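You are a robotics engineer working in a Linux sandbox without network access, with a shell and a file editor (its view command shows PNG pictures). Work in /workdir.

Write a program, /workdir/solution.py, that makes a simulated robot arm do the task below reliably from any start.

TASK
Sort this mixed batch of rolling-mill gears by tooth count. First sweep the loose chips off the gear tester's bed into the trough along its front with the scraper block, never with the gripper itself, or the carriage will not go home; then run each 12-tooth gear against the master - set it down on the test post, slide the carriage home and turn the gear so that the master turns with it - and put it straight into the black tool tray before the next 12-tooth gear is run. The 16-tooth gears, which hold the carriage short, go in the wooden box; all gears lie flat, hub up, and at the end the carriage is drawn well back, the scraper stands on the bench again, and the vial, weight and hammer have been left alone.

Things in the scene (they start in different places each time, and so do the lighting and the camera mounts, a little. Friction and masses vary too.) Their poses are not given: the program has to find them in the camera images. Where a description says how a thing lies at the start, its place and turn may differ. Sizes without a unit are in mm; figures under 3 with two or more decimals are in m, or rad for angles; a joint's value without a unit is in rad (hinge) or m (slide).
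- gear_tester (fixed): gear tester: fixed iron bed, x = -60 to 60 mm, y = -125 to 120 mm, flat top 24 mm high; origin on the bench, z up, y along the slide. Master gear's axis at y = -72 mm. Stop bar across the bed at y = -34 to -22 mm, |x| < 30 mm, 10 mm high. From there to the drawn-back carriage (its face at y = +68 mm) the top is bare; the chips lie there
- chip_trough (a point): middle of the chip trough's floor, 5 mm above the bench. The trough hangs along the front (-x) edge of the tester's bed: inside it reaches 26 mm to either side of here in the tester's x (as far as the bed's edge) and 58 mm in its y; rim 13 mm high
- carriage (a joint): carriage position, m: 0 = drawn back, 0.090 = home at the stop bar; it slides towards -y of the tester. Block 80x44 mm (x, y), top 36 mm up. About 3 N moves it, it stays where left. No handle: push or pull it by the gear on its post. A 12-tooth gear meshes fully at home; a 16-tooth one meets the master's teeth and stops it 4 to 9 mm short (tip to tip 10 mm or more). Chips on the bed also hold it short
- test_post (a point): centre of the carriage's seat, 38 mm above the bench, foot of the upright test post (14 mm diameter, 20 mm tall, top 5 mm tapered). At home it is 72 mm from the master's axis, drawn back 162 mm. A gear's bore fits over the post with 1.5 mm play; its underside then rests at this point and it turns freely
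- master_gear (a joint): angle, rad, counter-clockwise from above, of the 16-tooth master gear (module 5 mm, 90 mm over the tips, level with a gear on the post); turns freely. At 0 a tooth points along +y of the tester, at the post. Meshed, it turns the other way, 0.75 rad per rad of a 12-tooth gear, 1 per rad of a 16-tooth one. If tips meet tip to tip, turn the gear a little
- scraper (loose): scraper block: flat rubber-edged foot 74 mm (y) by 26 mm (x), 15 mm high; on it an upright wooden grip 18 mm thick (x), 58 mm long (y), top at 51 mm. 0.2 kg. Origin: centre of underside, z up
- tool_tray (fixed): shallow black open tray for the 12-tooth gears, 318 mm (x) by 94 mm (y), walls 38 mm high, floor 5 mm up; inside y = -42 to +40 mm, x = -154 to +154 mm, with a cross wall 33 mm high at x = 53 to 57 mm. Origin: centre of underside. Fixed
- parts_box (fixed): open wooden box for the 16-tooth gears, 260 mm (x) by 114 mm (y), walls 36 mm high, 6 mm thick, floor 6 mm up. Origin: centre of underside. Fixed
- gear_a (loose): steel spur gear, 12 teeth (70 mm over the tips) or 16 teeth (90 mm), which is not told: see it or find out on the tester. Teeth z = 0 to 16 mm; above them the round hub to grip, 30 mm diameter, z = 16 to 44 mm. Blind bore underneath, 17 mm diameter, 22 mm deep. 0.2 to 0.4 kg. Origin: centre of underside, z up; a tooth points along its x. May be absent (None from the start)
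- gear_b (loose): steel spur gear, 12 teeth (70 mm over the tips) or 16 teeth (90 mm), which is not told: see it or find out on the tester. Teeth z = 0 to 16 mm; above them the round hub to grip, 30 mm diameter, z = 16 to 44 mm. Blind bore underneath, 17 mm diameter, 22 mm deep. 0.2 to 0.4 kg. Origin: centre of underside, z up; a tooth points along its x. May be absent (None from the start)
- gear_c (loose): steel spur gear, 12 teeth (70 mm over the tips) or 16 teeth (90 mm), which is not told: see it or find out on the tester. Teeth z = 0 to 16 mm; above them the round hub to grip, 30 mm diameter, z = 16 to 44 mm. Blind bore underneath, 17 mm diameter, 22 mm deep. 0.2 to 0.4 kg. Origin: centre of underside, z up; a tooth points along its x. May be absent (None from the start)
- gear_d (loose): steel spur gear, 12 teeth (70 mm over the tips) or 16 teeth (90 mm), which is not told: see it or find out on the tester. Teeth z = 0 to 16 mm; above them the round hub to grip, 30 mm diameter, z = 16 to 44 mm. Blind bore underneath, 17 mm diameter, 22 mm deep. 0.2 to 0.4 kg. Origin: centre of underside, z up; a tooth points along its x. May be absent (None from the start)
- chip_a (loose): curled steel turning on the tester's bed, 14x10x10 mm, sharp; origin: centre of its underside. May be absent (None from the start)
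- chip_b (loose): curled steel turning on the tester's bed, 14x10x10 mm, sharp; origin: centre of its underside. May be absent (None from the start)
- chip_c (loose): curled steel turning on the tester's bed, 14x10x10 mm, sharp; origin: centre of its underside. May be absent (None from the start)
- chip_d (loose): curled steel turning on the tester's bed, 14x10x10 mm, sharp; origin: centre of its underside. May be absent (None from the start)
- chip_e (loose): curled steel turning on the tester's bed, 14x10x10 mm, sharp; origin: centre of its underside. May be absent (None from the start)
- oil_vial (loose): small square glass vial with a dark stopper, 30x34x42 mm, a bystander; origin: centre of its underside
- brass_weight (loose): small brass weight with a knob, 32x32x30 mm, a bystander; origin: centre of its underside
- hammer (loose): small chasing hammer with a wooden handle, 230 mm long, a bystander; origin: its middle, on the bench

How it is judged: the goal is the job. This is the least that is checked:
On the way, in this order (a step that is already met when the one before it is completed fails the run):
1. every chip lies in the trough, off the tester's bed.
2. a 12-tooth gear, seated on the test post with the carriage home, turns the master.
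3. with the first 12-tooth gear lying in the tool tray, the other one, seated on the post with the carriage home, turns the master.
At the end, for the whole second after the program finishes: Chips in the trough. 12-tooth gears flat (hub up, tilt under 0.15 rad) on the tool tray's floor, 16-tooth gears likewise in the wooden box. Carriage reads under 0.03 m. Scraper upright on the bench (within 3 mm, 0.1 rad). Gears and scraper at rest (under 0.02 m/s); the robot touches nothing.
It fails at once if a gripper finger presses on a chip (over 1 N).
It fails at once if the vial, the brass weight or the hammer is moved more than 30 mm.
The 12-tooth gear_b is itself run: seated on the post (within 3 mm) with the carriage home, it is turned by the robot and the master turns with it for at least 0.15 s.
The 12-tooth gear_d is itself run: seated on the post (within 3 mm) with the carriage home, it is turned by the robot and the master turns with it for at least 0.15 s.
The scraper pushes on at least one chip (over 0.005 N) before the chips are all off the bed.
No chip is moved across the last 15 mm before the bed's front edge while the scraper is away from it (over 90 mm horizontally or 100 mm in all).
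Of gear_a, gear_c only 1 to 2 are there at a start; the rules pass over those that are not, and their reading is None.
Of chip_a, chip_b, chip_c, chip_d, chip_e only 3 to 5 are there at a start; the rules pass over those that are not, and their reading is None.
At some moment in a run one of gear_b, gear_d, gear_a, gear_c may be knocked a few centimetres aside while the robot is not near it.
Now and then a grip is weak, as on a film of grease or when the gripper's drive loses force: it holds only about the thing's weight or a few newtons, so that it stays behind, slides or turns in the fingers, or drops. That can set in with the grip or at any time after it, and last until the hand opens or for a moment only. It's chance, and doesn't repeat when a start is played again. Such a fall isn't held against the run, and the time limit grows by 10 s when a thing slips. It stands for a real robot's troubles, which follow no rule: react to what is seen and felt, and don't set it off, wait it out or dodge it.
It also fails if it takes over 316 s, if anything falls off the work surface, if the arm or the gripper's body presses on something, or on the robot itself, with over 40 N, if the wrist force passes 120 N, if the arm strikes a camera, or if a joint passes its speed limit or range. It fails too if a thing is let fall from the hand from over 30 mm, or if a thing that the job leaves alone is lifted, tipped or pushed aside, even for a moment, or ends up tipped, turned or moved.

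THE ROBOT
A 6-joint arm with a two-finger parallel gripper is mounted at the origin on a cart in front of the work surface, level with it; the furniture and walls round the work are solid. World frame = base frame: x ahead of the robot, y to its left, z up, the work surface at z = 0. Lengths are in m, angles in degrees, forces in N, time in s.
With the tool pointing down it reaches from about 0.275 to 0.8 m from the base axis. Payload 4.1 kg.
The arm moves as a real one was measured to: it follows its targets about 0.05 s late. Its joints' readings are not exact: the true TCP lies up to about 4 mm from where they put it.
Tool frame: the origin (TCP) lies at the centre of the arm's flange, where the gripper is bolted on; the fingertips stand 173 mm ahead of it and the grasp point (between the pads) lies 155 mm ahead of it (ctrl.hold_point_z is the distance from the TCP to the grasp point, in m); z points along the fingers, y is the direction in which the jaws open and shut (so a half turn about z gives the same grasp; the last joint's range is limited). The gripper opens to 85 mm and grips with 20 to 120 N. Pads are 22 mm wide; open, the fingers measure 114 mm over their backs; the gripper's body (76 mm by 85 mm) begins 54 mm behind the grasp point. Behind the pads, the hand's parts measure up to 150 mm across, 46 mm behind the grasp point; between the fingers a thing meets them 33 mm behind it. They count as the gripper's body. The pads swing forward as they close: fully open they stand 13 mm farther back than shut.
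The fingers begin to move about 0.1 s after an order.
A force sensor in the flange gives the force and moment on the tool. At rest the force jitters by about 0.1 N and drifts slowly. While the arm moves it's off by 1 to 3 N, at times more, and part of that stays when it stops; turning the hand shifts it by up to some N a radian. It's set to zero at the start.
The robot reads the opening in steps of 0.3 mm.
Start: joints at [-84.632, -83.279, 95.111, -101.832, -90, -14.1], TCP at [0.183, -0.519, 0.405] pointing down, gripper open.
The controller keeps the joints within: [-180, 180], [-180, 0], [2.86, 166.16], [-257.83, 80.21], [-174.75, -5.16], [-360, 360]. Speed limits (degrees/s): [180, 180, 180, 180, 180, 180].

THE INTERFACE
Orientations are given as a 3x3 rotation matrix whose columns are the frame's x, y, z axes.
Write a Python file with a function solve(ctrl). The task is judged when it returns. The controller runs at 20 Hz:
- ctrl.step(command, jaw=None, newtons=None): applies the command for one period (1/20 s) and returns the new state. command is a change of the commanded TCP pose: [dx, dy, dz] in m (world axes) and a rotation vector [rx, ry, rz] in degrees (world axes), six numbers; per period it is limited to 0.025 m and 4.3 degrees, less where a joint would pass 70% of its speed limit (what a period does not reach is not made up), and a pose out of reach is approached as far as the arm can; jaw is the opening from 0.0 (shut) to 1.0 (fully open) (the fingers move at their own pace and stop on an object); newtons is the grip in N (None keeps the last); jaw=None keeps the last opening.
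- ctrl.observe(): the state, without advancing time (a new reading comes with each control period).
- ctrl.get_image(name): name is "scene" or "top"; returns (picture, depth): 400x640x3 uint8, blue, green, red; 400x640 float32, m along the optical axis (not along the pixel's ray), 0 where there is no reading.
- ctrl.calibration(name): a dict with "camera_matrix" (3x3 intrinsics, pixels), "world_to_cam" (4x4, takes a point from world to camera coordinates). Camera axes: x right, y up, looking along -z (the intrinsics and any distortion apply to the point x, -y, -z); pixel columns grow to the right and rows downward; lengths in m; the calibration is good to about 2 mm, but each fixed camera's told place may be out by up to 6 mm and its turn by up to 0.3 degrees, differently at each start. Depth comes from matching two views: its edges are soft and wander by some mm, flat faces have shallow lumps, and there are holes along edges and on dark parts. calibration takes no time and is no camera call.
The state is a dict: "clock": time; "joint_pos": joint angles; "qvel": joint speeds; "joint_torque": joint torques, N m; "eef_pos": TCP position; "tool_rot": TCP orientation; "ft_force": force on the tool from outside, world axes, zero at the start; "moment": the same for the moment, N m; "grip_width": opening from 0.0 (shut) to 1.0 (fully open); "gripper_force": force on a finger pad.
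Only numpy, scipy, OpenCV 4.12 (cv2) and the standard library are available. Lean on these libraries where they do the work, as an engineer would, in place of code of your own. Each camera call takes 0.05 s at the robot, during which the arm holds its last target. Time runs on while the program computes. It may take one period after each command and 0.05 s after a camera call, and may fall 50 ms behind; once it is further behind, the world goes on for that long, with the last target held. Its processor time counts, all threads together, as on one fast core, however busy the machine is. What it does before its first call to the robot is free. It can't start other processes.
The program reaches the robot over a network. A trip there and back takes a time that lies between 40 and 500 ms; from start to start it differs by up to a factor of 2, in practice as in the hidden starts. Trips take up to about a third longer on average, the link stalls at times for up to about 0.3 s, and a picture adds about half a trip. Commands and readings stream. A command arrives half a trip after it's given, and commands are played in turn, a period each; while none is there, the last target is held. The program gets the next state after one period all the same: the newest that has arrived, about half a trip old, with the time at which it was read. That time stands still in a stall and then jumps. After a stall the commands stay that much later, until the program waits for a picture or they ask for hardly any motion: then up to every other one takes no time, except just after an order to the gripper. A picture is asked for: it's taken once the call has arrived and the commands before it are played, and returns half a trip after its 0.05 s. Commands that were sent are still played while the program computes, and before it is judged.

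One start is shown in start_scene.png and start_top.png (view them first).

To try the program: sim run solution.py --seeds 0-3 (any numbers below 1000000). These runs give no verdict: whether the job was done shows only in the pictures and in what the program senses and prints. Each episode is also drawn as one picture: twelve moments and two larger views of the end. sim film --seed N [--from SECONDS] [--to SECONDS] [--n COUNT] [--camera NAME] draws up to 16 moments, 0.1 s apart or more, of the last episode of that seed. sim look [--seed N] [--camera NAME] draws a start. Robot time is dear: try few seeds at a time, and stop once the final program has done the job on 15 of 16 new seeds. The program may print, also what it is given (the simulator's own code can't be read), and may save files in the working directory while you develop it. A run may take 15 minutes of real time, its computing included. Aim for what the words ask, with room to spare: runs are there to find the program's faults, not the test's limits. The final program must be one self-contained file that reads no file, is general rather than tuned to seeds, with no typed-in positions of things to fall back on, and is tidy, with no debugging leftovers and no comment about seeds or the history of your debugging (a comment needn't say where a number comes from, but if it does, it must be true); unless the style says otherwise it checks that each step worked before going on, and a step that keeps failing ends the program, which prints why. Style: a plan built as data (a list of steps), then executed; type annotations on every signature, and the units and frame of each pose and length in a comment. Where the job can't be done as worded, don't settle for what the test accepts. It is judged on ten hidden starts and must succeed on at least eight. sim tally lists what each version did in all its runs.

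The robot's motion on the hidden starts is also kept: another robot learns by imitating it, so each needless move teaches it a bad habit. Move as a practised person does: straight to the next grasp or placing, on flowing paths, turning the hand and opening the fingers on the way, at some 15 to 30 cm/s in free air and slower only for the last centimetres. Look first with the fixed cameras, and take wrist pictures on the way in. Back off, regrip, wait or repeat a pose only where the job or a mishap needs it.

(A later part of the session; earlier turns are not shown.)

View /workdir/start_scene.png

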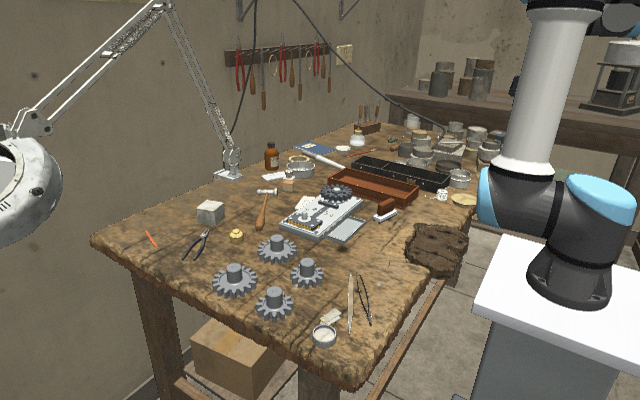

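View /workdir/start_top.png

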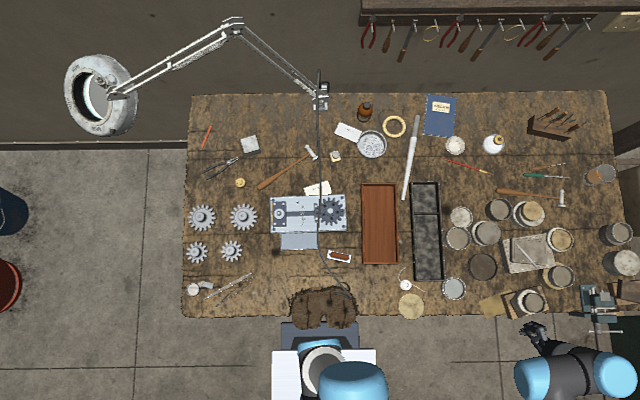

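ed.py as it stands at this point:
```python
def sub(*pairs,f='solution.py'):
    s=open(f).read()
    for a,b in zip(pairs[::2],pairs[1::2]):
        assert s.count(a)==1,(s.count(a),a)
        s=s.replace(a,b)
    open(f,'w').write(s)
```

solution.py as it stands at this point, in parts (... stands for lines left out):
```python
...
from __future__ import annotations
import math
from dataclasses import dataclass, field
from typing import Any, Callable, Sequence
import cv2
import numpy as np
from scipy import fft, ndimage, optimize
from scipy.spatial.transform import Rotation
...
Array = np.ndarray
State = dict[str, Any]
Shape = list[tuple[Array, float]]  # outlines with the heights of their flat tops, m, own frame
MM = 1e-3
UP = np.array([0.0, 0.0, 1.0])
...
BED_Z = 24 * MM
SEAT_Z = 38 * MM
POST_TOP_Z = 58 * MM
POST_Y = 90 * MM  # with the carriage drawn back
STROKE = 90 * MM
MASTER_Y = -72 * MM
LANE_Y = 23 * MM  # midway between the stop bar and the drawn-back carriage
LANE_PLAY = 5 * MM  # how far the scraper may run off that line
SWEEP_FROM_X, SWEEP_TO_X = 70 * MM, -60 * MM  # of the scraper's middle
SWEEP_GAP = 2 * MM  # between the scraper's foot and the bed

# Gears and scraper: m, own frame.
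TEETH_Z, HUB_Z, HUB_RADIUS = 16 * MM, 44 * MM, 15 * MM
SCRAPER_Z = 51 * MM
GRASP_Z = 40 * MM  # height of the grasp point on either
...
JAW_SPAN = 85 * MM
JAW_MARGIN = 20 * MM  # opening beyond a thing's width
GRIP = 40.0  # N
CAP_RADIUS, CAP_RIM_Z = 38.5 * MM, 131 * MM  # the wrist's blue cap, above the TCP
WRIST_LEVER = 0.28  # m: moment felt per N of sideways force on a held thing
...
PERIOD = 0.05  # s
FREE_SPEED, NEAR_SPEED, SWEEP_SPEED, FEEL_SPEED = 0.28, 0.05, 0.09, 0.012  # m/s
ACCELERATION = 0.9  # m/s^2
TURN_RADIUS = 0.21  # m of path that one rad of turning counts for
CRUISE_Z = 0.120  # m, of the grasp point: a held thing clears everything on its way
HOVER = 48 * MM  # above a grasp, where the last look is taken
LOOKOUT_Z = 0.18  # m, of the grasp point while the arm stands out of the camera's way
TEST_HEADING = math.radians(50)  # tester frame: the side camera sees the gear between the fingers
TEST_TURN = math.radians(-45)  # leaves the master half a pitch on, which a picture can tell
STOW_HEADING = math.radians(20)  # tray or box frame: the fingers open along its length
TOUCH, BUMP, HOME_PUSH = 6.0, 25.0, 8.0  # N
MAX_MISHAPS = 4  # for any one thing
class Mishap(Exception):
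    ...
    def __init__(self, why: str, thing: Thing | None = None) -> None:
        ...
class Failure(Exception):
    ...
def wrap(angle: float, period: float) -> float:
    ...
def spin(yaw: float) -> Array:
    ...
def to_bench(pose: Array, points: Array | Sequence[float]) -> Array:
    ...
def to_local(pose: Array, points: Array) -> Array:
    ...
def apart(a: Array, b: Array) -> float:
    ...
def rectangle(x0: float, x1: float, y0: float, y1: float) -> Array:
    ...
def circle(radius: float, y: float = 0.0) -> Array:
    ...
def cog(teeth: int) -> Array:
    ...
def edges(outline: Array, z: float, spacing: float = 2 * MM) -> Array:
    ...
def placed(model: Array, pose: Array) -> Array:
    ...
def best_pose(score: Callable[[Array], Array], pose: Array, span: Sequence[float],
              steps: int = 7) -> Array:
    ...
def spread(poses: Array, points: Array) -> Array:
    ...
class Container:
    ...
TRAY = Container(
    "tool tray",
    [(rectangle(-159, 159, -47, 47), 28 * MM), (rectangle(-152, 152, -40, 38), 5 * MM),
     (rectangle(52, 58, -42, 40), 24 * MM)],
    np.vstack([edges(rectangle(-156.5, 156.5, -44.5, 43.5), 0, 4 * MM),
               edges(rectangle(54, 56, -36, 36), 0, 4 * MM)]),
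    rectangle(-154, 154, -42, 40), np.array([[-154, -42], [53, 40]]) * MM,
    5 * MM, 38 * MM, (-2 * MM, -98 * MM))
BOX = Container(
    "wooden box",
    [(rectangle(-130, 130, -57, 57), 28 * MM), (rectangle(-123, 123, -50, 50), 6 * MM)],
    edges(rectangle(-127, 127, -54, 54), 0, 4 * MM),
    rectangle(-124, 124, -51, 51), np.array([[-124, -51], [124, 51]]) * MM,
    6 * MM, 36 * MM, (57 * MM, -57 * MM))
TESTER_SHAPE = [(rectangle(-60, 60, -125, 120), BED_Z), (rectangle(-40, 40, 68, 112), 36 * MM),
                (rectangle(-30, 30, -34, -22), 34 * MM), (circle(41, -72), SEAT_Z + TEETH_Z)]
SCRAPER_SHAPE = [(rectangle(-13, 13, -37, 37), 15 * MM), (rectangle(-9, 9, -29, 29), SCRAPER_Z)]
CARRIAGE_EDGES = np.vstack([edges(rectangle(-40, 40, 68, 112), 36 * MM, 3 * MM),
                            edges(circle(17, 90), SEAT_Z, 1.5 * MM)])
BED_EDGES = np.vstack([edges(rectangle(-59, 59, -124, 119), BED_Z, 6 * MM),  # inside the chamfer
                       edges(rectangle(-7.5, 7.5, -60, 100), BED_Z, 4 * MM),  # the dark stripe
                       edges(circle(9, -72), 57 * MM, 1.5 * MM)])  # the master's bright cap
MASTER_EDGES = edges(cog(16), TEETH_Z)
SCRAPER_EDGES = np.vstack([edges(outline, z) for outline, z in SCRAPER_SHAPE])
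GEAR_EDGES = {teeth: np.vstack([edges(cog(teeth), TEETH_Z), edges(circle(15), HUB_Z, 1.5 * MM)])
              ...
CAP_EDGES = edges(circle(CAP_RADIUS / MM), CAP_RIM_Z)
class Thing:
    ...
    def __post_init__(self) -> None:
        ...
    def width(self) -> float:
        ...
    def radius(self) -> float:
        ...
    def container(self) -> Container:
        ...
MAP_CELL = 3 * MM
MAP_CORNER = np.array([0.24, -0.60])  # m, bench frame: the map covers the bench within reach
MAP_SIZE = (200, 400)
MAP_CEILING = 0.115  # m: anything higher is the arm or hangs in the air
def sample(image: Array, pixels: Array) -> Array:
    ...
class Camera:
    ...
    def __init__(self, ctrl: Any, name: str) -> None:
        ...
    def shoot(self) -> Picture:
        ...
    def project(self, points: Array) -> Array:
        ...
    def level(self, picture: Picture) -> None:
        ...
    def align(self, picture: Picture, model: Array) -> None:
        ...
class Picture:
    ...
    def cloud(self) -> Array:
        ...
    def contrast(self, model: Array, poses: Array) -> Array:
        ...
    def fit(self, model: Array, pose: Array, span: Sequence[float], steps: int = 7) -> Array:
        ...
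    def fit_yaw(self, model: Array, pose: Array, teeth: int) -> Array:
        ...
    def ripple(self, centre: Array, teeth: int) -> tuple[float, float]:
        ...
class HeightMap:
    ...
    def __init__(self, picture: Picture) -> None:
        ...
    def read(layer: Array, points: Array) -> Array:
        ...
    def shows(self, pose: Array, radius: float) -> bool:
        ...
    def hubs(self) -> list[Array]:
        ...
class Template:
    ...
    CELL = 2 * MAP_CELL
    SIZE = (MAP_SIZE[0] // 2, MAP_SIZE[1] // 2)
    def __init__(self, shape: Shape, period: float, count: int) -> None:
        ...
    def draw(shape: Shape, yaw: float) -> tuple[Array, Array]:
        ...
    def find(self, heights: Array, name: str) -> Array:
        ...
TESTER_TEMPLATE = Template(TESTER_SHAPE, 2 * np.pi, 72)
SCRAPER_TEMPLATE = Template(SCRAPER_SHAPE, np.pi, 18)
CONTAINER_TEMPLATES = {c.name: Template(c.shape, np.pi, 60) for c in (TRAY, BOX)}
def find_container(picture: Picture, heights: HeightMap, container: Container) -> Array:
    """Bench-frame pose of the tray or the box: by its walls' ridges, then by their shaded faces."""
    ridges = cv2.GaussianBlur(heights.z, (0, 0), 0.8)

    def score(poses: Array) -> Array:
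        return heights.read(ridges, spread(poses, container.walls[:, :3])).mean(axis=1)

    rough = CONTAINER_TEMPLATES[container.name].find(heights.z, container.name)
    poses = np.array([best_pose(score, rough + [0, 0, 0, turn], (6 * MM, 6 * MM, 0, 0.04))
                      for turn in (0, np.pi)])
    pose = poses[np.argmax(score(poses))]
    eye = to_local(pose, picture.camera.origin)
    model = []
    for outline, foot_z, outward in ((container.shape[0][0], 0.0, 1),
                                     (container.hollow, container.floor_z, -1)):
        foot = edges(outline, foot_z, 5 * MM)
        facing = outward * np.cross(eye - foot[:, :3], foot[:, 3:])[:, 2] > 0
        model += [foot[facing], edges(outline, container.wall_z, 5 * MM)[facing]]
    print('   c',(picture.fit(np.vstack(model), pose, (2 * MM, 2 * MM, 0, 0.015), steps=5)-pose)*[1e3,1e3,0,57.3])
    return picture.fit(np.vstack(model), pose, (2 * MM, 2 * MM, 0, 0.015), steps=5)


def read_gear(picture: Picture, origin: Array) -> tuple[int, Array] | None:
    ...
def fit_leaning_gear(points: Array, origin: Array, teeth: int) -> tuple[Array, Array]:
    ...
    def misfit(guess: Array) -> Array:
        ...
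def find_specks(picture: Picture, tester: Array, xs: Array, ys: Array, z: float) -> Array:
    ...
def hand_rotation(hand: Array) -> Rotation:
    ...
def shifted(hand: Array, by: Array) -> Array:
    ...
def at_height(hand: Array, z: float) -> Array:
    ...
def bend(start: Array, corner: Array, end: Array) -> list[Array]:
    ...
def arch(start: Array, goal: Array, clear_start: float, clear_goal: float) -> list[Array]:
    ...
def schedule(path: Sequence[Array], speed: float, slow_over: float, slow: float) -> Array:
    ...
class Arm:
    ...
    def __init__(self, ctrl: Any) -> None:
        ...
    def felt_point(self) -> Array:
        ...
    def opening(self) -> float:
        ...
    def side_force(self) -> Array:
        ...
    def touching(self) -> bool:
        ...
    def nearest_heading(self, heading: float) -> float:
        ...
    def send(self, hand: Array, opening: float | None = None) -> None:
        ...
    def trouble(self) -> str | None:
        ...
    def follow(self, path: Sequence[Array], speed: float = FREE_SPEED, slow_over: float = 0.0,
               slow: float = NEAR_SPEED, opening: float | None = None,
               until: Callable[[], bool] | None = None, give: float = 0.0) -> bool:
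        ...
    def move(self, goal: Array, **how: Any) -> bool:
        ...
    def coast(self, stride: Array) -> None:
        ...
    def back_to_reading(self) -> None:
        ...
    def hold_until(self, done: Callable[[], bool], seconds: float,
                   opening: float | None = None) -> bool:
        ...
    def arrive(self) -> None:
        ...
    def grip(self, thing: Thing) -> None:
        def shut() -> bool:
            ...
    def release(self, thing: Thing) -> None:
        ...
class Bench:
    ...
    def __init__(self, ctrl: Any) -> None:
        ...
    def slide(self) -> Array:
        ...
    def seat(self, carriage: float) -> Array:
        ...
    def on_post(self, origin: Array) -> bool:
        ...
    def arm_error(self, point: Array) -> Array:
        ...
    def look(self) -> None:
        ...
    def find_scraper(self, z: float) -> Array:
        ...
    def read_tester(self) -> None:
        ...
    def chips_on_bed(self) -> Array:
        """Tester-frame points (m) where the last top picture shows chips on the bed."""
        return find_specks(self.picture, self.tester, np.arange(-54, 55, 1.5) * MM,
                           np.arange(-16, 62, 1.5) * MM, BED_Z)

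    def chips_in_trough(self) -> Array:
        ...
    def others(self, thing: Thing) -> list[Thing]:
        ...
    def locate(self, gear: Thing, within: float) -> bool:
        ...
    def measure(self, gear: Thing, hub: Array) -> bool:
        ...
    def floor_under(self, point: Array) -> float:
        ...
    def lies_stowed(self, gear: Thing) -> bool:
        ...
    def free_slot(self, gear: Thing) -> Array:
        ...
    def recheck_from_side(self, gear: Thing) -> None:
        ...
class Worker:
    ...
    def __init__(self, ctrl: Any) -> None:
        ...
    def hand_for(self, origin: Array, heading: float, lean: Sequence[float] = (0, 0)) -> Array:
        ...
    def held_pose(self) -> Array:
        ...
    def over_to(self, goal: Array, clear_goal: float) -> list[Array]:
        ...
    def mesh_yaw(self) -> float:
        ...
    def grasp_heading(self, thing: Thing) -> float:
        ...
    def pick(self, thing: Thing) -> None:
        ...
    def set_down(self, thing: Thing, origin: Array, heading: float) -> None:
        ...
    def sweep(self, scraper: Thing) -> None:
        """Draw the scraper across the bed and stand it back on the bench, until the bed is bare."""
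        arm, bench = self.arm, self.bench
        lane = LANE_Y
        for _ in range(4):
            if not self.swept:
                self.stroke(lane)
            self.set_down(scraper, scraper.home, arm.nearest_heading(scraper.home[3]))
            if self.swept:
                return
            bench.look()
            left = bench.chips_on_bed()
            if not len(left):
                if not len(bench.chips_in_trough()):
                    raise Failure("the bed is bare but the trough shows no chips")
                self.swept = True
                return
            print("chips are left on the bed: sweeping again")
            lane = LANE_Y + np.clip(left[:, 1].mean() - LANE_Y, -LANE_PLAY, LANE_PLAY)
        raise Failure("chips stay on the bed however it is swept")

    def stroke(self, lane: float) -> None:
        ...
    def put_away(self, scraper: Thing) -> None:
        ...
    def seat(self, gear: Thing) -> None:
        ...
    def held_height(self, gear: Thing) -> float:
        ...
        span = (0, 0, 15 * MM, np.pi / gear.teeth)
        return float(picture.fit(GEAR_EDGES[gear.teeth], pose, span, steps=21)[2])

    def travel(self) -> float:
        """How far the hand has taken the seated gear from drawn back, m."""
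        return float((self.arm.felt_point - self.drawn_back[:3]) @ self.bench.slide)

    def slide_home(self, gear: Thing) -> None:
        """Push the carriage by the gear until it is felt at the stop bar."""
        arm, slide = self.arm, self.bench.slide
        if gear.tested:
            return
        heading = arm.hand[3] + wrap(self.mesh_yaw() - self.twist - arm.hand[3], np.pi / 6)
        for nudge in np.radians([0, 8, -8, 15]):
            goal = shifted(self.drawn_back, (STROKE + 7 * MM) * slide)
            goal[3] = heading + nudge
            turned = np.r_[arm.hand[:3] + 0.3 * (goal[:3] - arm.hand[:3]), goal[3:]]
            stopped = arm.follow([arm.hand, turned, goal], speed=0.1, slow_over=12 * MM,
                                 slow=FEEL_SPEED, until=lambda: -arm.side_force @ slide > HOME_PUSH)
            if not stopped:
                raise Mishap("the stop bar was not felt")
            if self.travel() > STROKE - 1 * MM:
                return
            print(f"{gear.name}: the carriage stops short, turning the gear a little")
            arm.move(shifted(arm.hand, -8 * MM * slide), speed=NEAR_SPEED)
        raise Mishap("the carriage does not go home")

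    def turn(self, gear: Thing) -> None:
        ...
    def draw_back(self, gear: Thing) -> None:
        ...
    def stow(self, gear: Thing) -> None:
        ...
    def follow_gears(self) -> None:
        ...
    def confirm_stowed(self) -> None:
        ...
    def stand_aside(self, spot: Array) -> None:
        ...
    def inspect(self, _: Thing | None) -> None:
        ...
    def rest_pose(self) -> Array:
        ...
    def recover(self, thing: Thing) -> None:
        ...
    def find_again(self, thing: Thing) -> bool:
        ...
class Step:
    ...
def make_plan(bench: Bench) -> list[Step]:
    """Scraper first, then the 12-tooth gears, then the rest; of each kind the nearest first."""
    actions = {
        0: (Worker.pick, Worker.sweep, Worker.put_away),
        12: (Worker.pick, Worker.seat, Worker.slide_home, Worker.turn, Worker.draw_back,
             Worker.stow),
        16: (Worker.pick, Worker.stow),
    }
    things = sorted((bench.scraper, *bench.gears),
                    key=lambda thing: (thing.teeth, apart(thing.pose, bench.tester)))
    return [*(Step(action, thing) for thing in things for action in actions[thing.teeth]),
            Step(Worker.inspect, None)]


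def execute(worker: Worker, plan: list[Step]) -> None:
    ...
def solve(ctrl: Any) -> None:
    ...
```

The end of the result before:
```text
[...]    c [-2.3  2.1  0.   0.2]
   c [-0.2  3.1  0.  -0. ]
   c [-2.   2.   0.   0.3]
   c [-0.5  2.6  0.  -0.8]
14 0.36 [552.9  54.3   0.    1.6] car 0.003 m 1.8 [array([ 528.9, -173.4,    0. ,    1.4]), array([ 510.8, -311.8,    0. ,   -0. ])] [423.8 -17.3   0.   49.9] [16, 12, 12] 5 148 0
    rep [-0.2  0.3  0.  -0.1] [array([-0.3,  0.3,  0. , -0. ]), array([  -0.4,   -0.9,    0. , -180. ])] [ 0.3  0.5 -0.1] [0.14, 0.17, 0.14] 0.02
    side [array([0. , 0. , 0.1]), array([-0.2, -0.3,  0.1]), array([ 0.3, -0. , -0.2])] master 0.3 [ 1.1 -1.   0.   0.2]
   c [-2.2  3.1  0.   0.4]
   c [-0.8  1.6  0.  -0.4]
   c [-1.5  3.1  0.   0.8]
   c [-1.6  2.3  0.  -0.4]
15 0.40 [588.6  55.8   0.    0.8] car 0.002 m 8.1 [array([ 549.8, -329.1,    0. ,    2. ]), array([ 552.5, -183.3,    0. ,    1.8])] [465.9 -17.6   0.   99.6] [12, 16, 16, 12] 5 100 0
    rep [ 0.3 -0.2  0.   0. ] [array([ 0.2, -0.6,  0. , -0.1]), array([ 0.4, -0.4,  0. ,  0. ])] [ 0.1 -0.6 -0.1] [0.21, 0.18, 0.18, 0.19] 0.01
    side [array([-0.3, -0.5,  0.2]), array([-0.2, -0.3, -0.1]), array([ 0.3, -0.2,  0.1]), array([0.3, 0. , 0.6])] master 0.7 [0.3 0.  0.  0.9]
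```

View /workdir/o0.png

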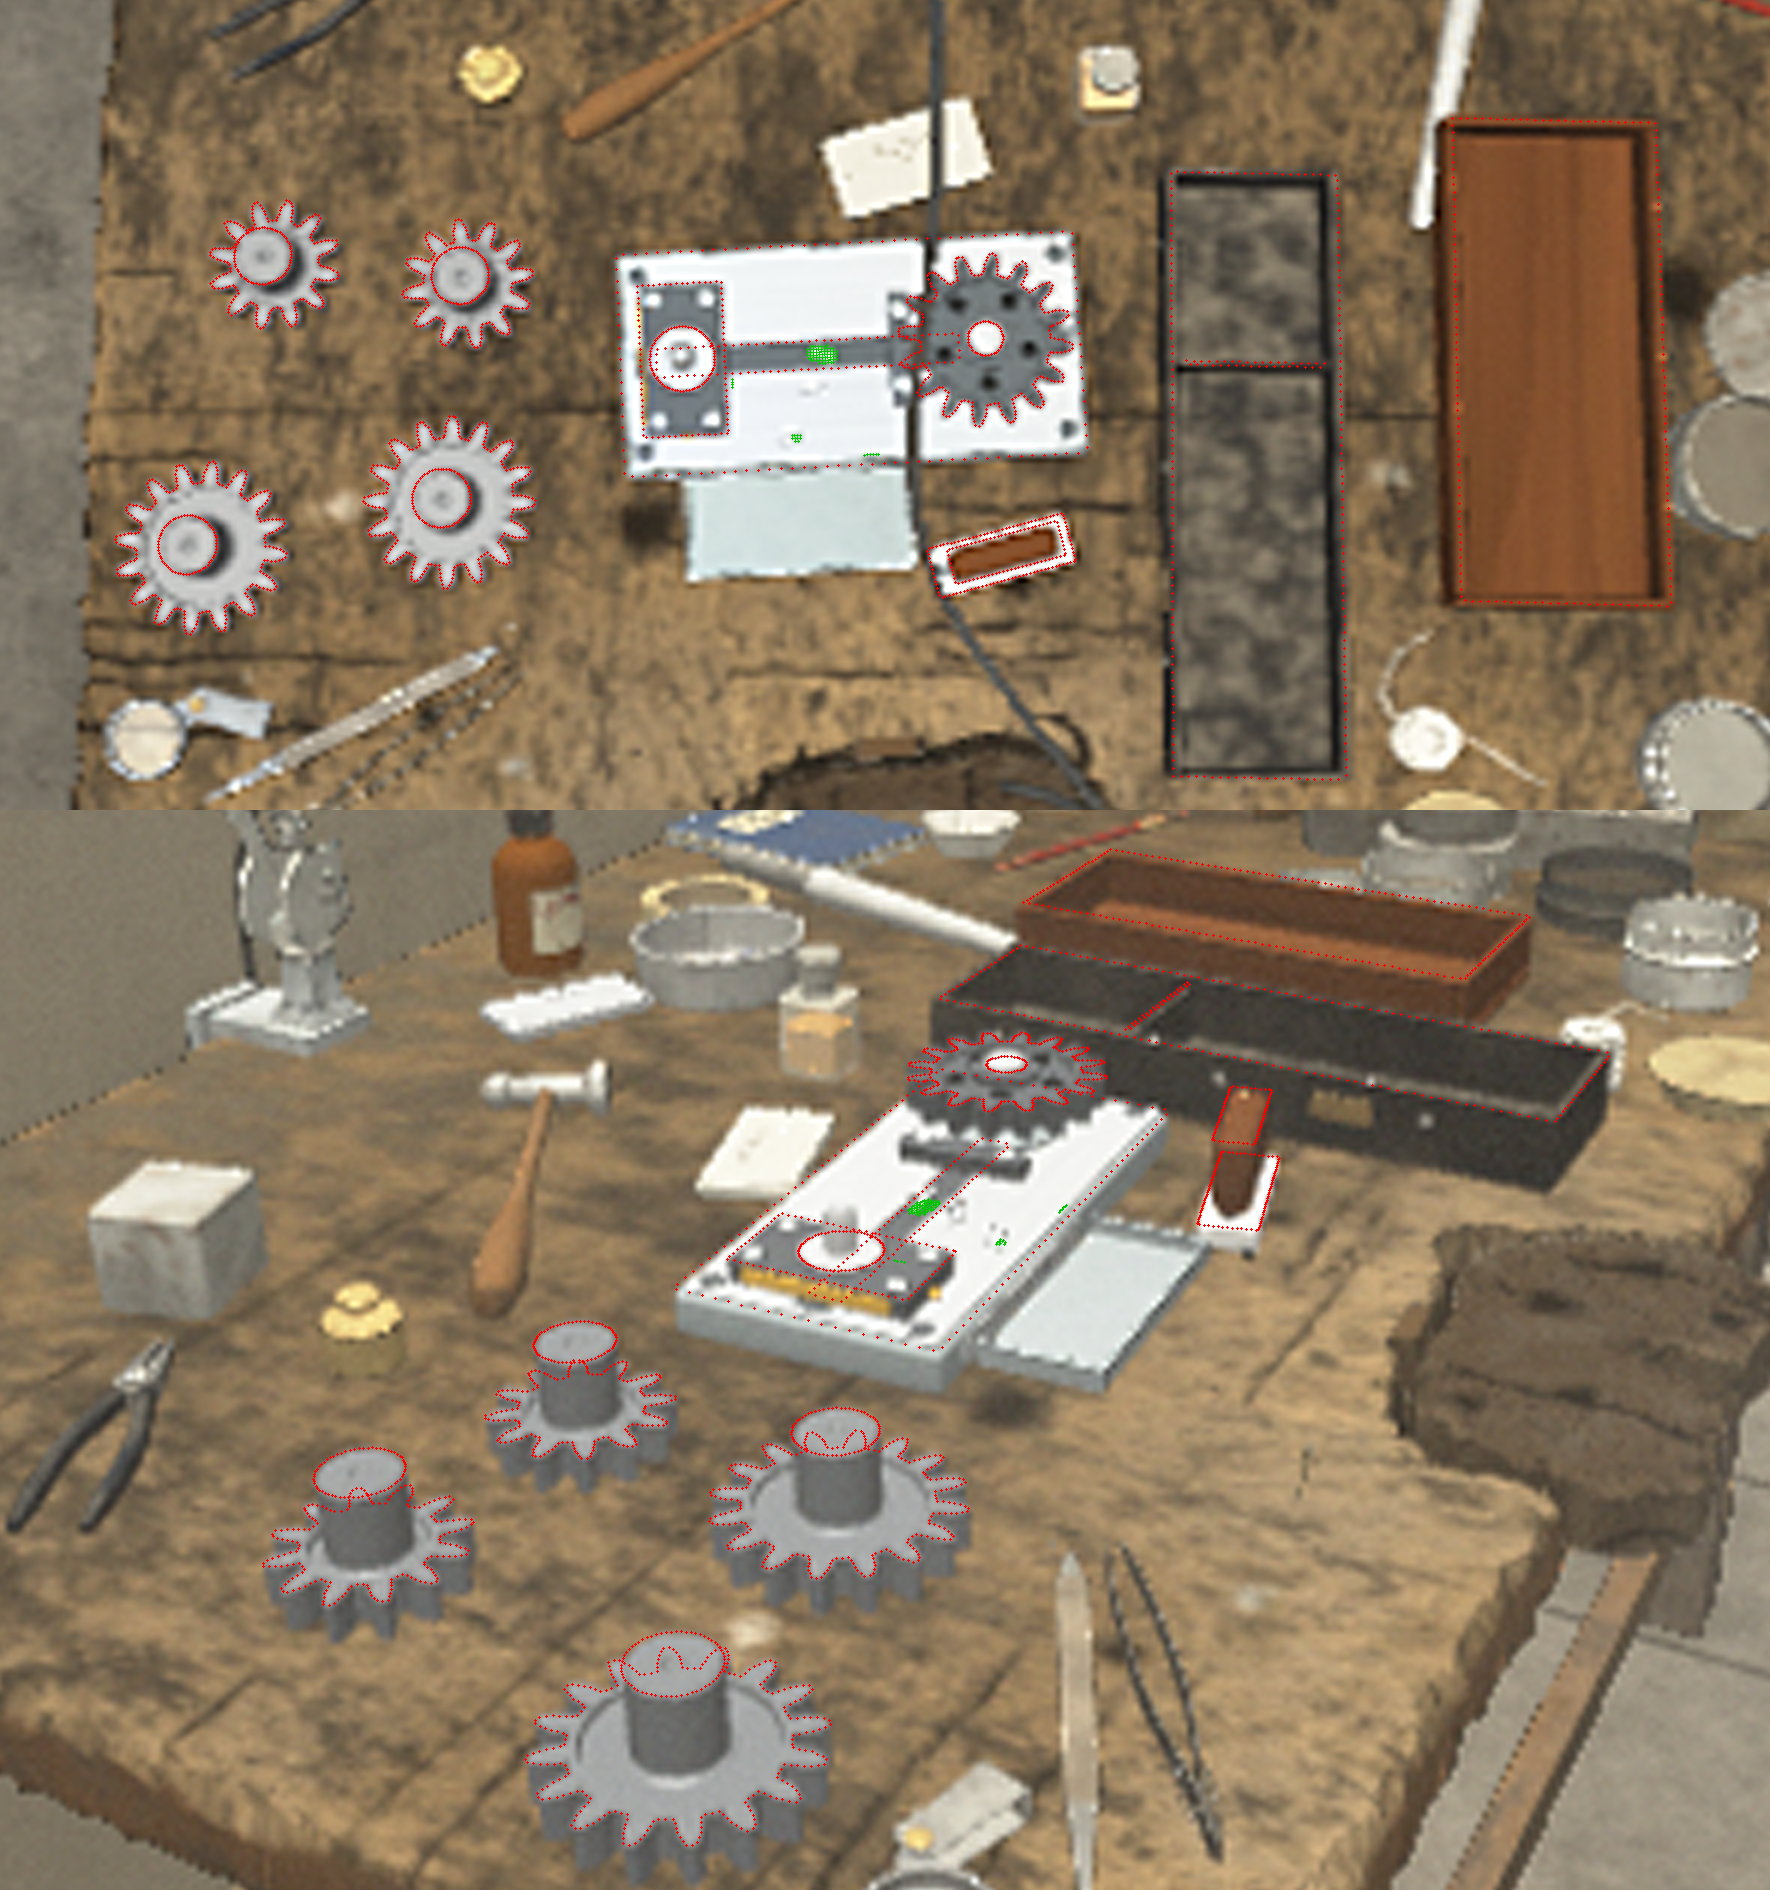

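```bash
cd /workdir; cat > p.py <<'E'
from ed import sub
sub('''    print('   c',(picture.fit(np.vstack(model), pose, (2 * MM, 2 * MM, 0, 0.015), steps=5)-pose)*[1e3,1e3,0,57.3])
    return picture.fit(np.vstack(model), pose, (2 * MM, 2 * MM, 0, 0.015), steps=5)''','''    return picture.fit(np.vstack(model), pose, (3 * MM, 3 * MM, 0, 0.015))''',
'''np.arange(-54, 55, 1.5) * MM,
                           np.arange(-16, 62, 1.5) * MM, BED_Z)''','''np.arange(-51, 55, 1.5) * MM,
                           np.arange(-16 * MM, 60 * MM - self.carriage, 1.5 * MM), BED_Z)''',
'''        lane = LANE_Y
''','''        lane = middle = LANE_Y - bench.carriage / 2
''','lane = LANE_Y + np.clip(left[:, 1].mean() - LANE_Y, -LANE_PLAY, LANE_PLAY)','lane = middle + np.clip(left[:, 1].mean() - middle, -LANE_PLAY, LANE_PLAY)',
'LANE_PLAY = 5 * MM','LANE_PLAY = 4 * MM')
E
python3 p.py
cat > wrap.txt <<'E'

# ---- dev wrapper
import pickle as _pk
_solve=solve
_L={'steps':[],'pics':[],'ev':[]}
class _C:
    def __init__(s,c): s.c=c; s.hold_point_z=c.hold_point_z; s.w=None; s.force=0
    def calibration(s,n): _L[n]=s.c.calibration(n); return _L[n]
    def observe(s): return s.c.observe()
    def get_image(s,n):
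        r=s.c.get_image(n); _L['pics'].append((n,s.c.observe(),_L.get('cur'),r)); return r
    def step(s,cmd,jaw=None,n=None):
        jaw,n=_inject(s,jaw,n)
        st=s.c.step(cmd,jaw,n); _L['steps'].append((_L.get('cur'),np.array(cmd),jaw,st)); return st
def _inject(s,jaw,n): return jaw,n
def _wrapstep(name):
    f=getattr(Worker,name)
    def g(w,t):
        _L['cur']=(name,t.name if t else '');_L['w']=w;_L['t0']=len(_L['steps'])
        try: return f(w,t)
        finally:
            x=f" trav {w.travel()*1e3:.1f} F {w.arm.side_force.round(1)[:2]}" if name in('seat','slide_home','turn','draw_back') else ''
            _L['ev'].append(f"{w.arm.state['clock']:.1f} {name} {_L['cur'][1]} {(t.pose*[1e3,1e3,1e3,57.3]).round(1) if t else ''}{x}")
    g.__name__=name; setattr(Worker,name,g)
for _n in('pick','sweep','put_away','seat','slide_home','turn','draw_back','stow','inspect','recover'): _wrapstep(_n)
def solve(ctrl):
    np.set_printoptions(suppress=True,linewidth=200)
    try: _solve(_C(ctrl))
    finally:
        w=_L.pop('w',None)
        k=int(abs(_L['top']['world_to_cam'][0,3])*1e6); print('id',k)
        if w:
            b=w.bench
            _L['cams']={c.name:(c.axes,c.origin) for c in(b.top,b.side)};_L['tester']=b.tester;_L['sight']=b.sightings
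            print('in slots',[(to_local(b.containers[g.container.name],g.pose[:3])*1e3).round(1).tolist() for g in b.gears],'car',round(b.carriage*1e3,1))
            print('trav',[e.split('trav')[1] for e in _L['ev'] if 'trav' in e and ('slide' in e or 'turn' in e)])
        _pk.dump(_L,open(f'data/r{k}.pkl','wb'))
E
cat > dev.sh <<'E'
cat solution.py wrap.txt $2 > dev.py; sim run dev.py --seeds $1
E
sh dev.sh 0-1
```

```text
seed 0: ran (62.97 s, 1.38 s of it while the program computed)
  peaks (forces smoothed over 0.04 s; joint_speed as a share of its limit): {'wrist_N': 30.46, 'joint_speed': 0.34}
  printed:
    16-tooth gear 2: it slipped out of the fingers (during stow)
    Done: bed swept, 12-tooth gears run, all gears sorted.
    id 48900
    in slots [[-58.2, 3.2, 6.0], [55.3, 1.6, 6.0], [-39.3, 4.0, 5.0], [-115.2, 3.5, 5.0]] car 2.5
    trav [' 92.6 F [ 3.7 12.7]', ' 91.8 F [1.2 1. ]', ' 92.7 F [ 5.5 14. ]', ' 91.8 F [1.1 0.2]']
seed 1: ran (59.65 s, 0.33 s of it while the program computed)
  peaks (forces smoothed over 0.04 s; joint_speed as a share of its limit): {'wrist_N': 32.81, 'joint_speed': 0.29}
  printed:
    chips are left on the bed: sweeping again
    scraper: it hangs low in the fingers (during sweep)
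    chips are left on the bed: sweeping again
    scraper: it hangs low in the fingers (during sweep)
    chips are left on the bed: sweeping again
    scraper: it hangs low in the fingers (during sweep)
    chips are left on the bed: sweeping again
    scraper: it hangs low in the fingers (during sweep)
    chips are left on the bed: sweeping again
    scraper: it hangs low in the fingers (during sweep)
    Stopped: the scraper keeps going wrong: it hangs low in the fingers.
    id 44430
    in slots [[-83.3, 693.6, 0.0], [-50.0, 427.2, 0.0], [52.8, 576.7, 0.0], [73.4, 533.3, 0.0]] car 2.5
    trav []
seed 0 drawn, picture: /workdir/pics/film_20_0.png
seed 1 drawn, picture: /workdir/pics/film_20_1.png
2 run
```

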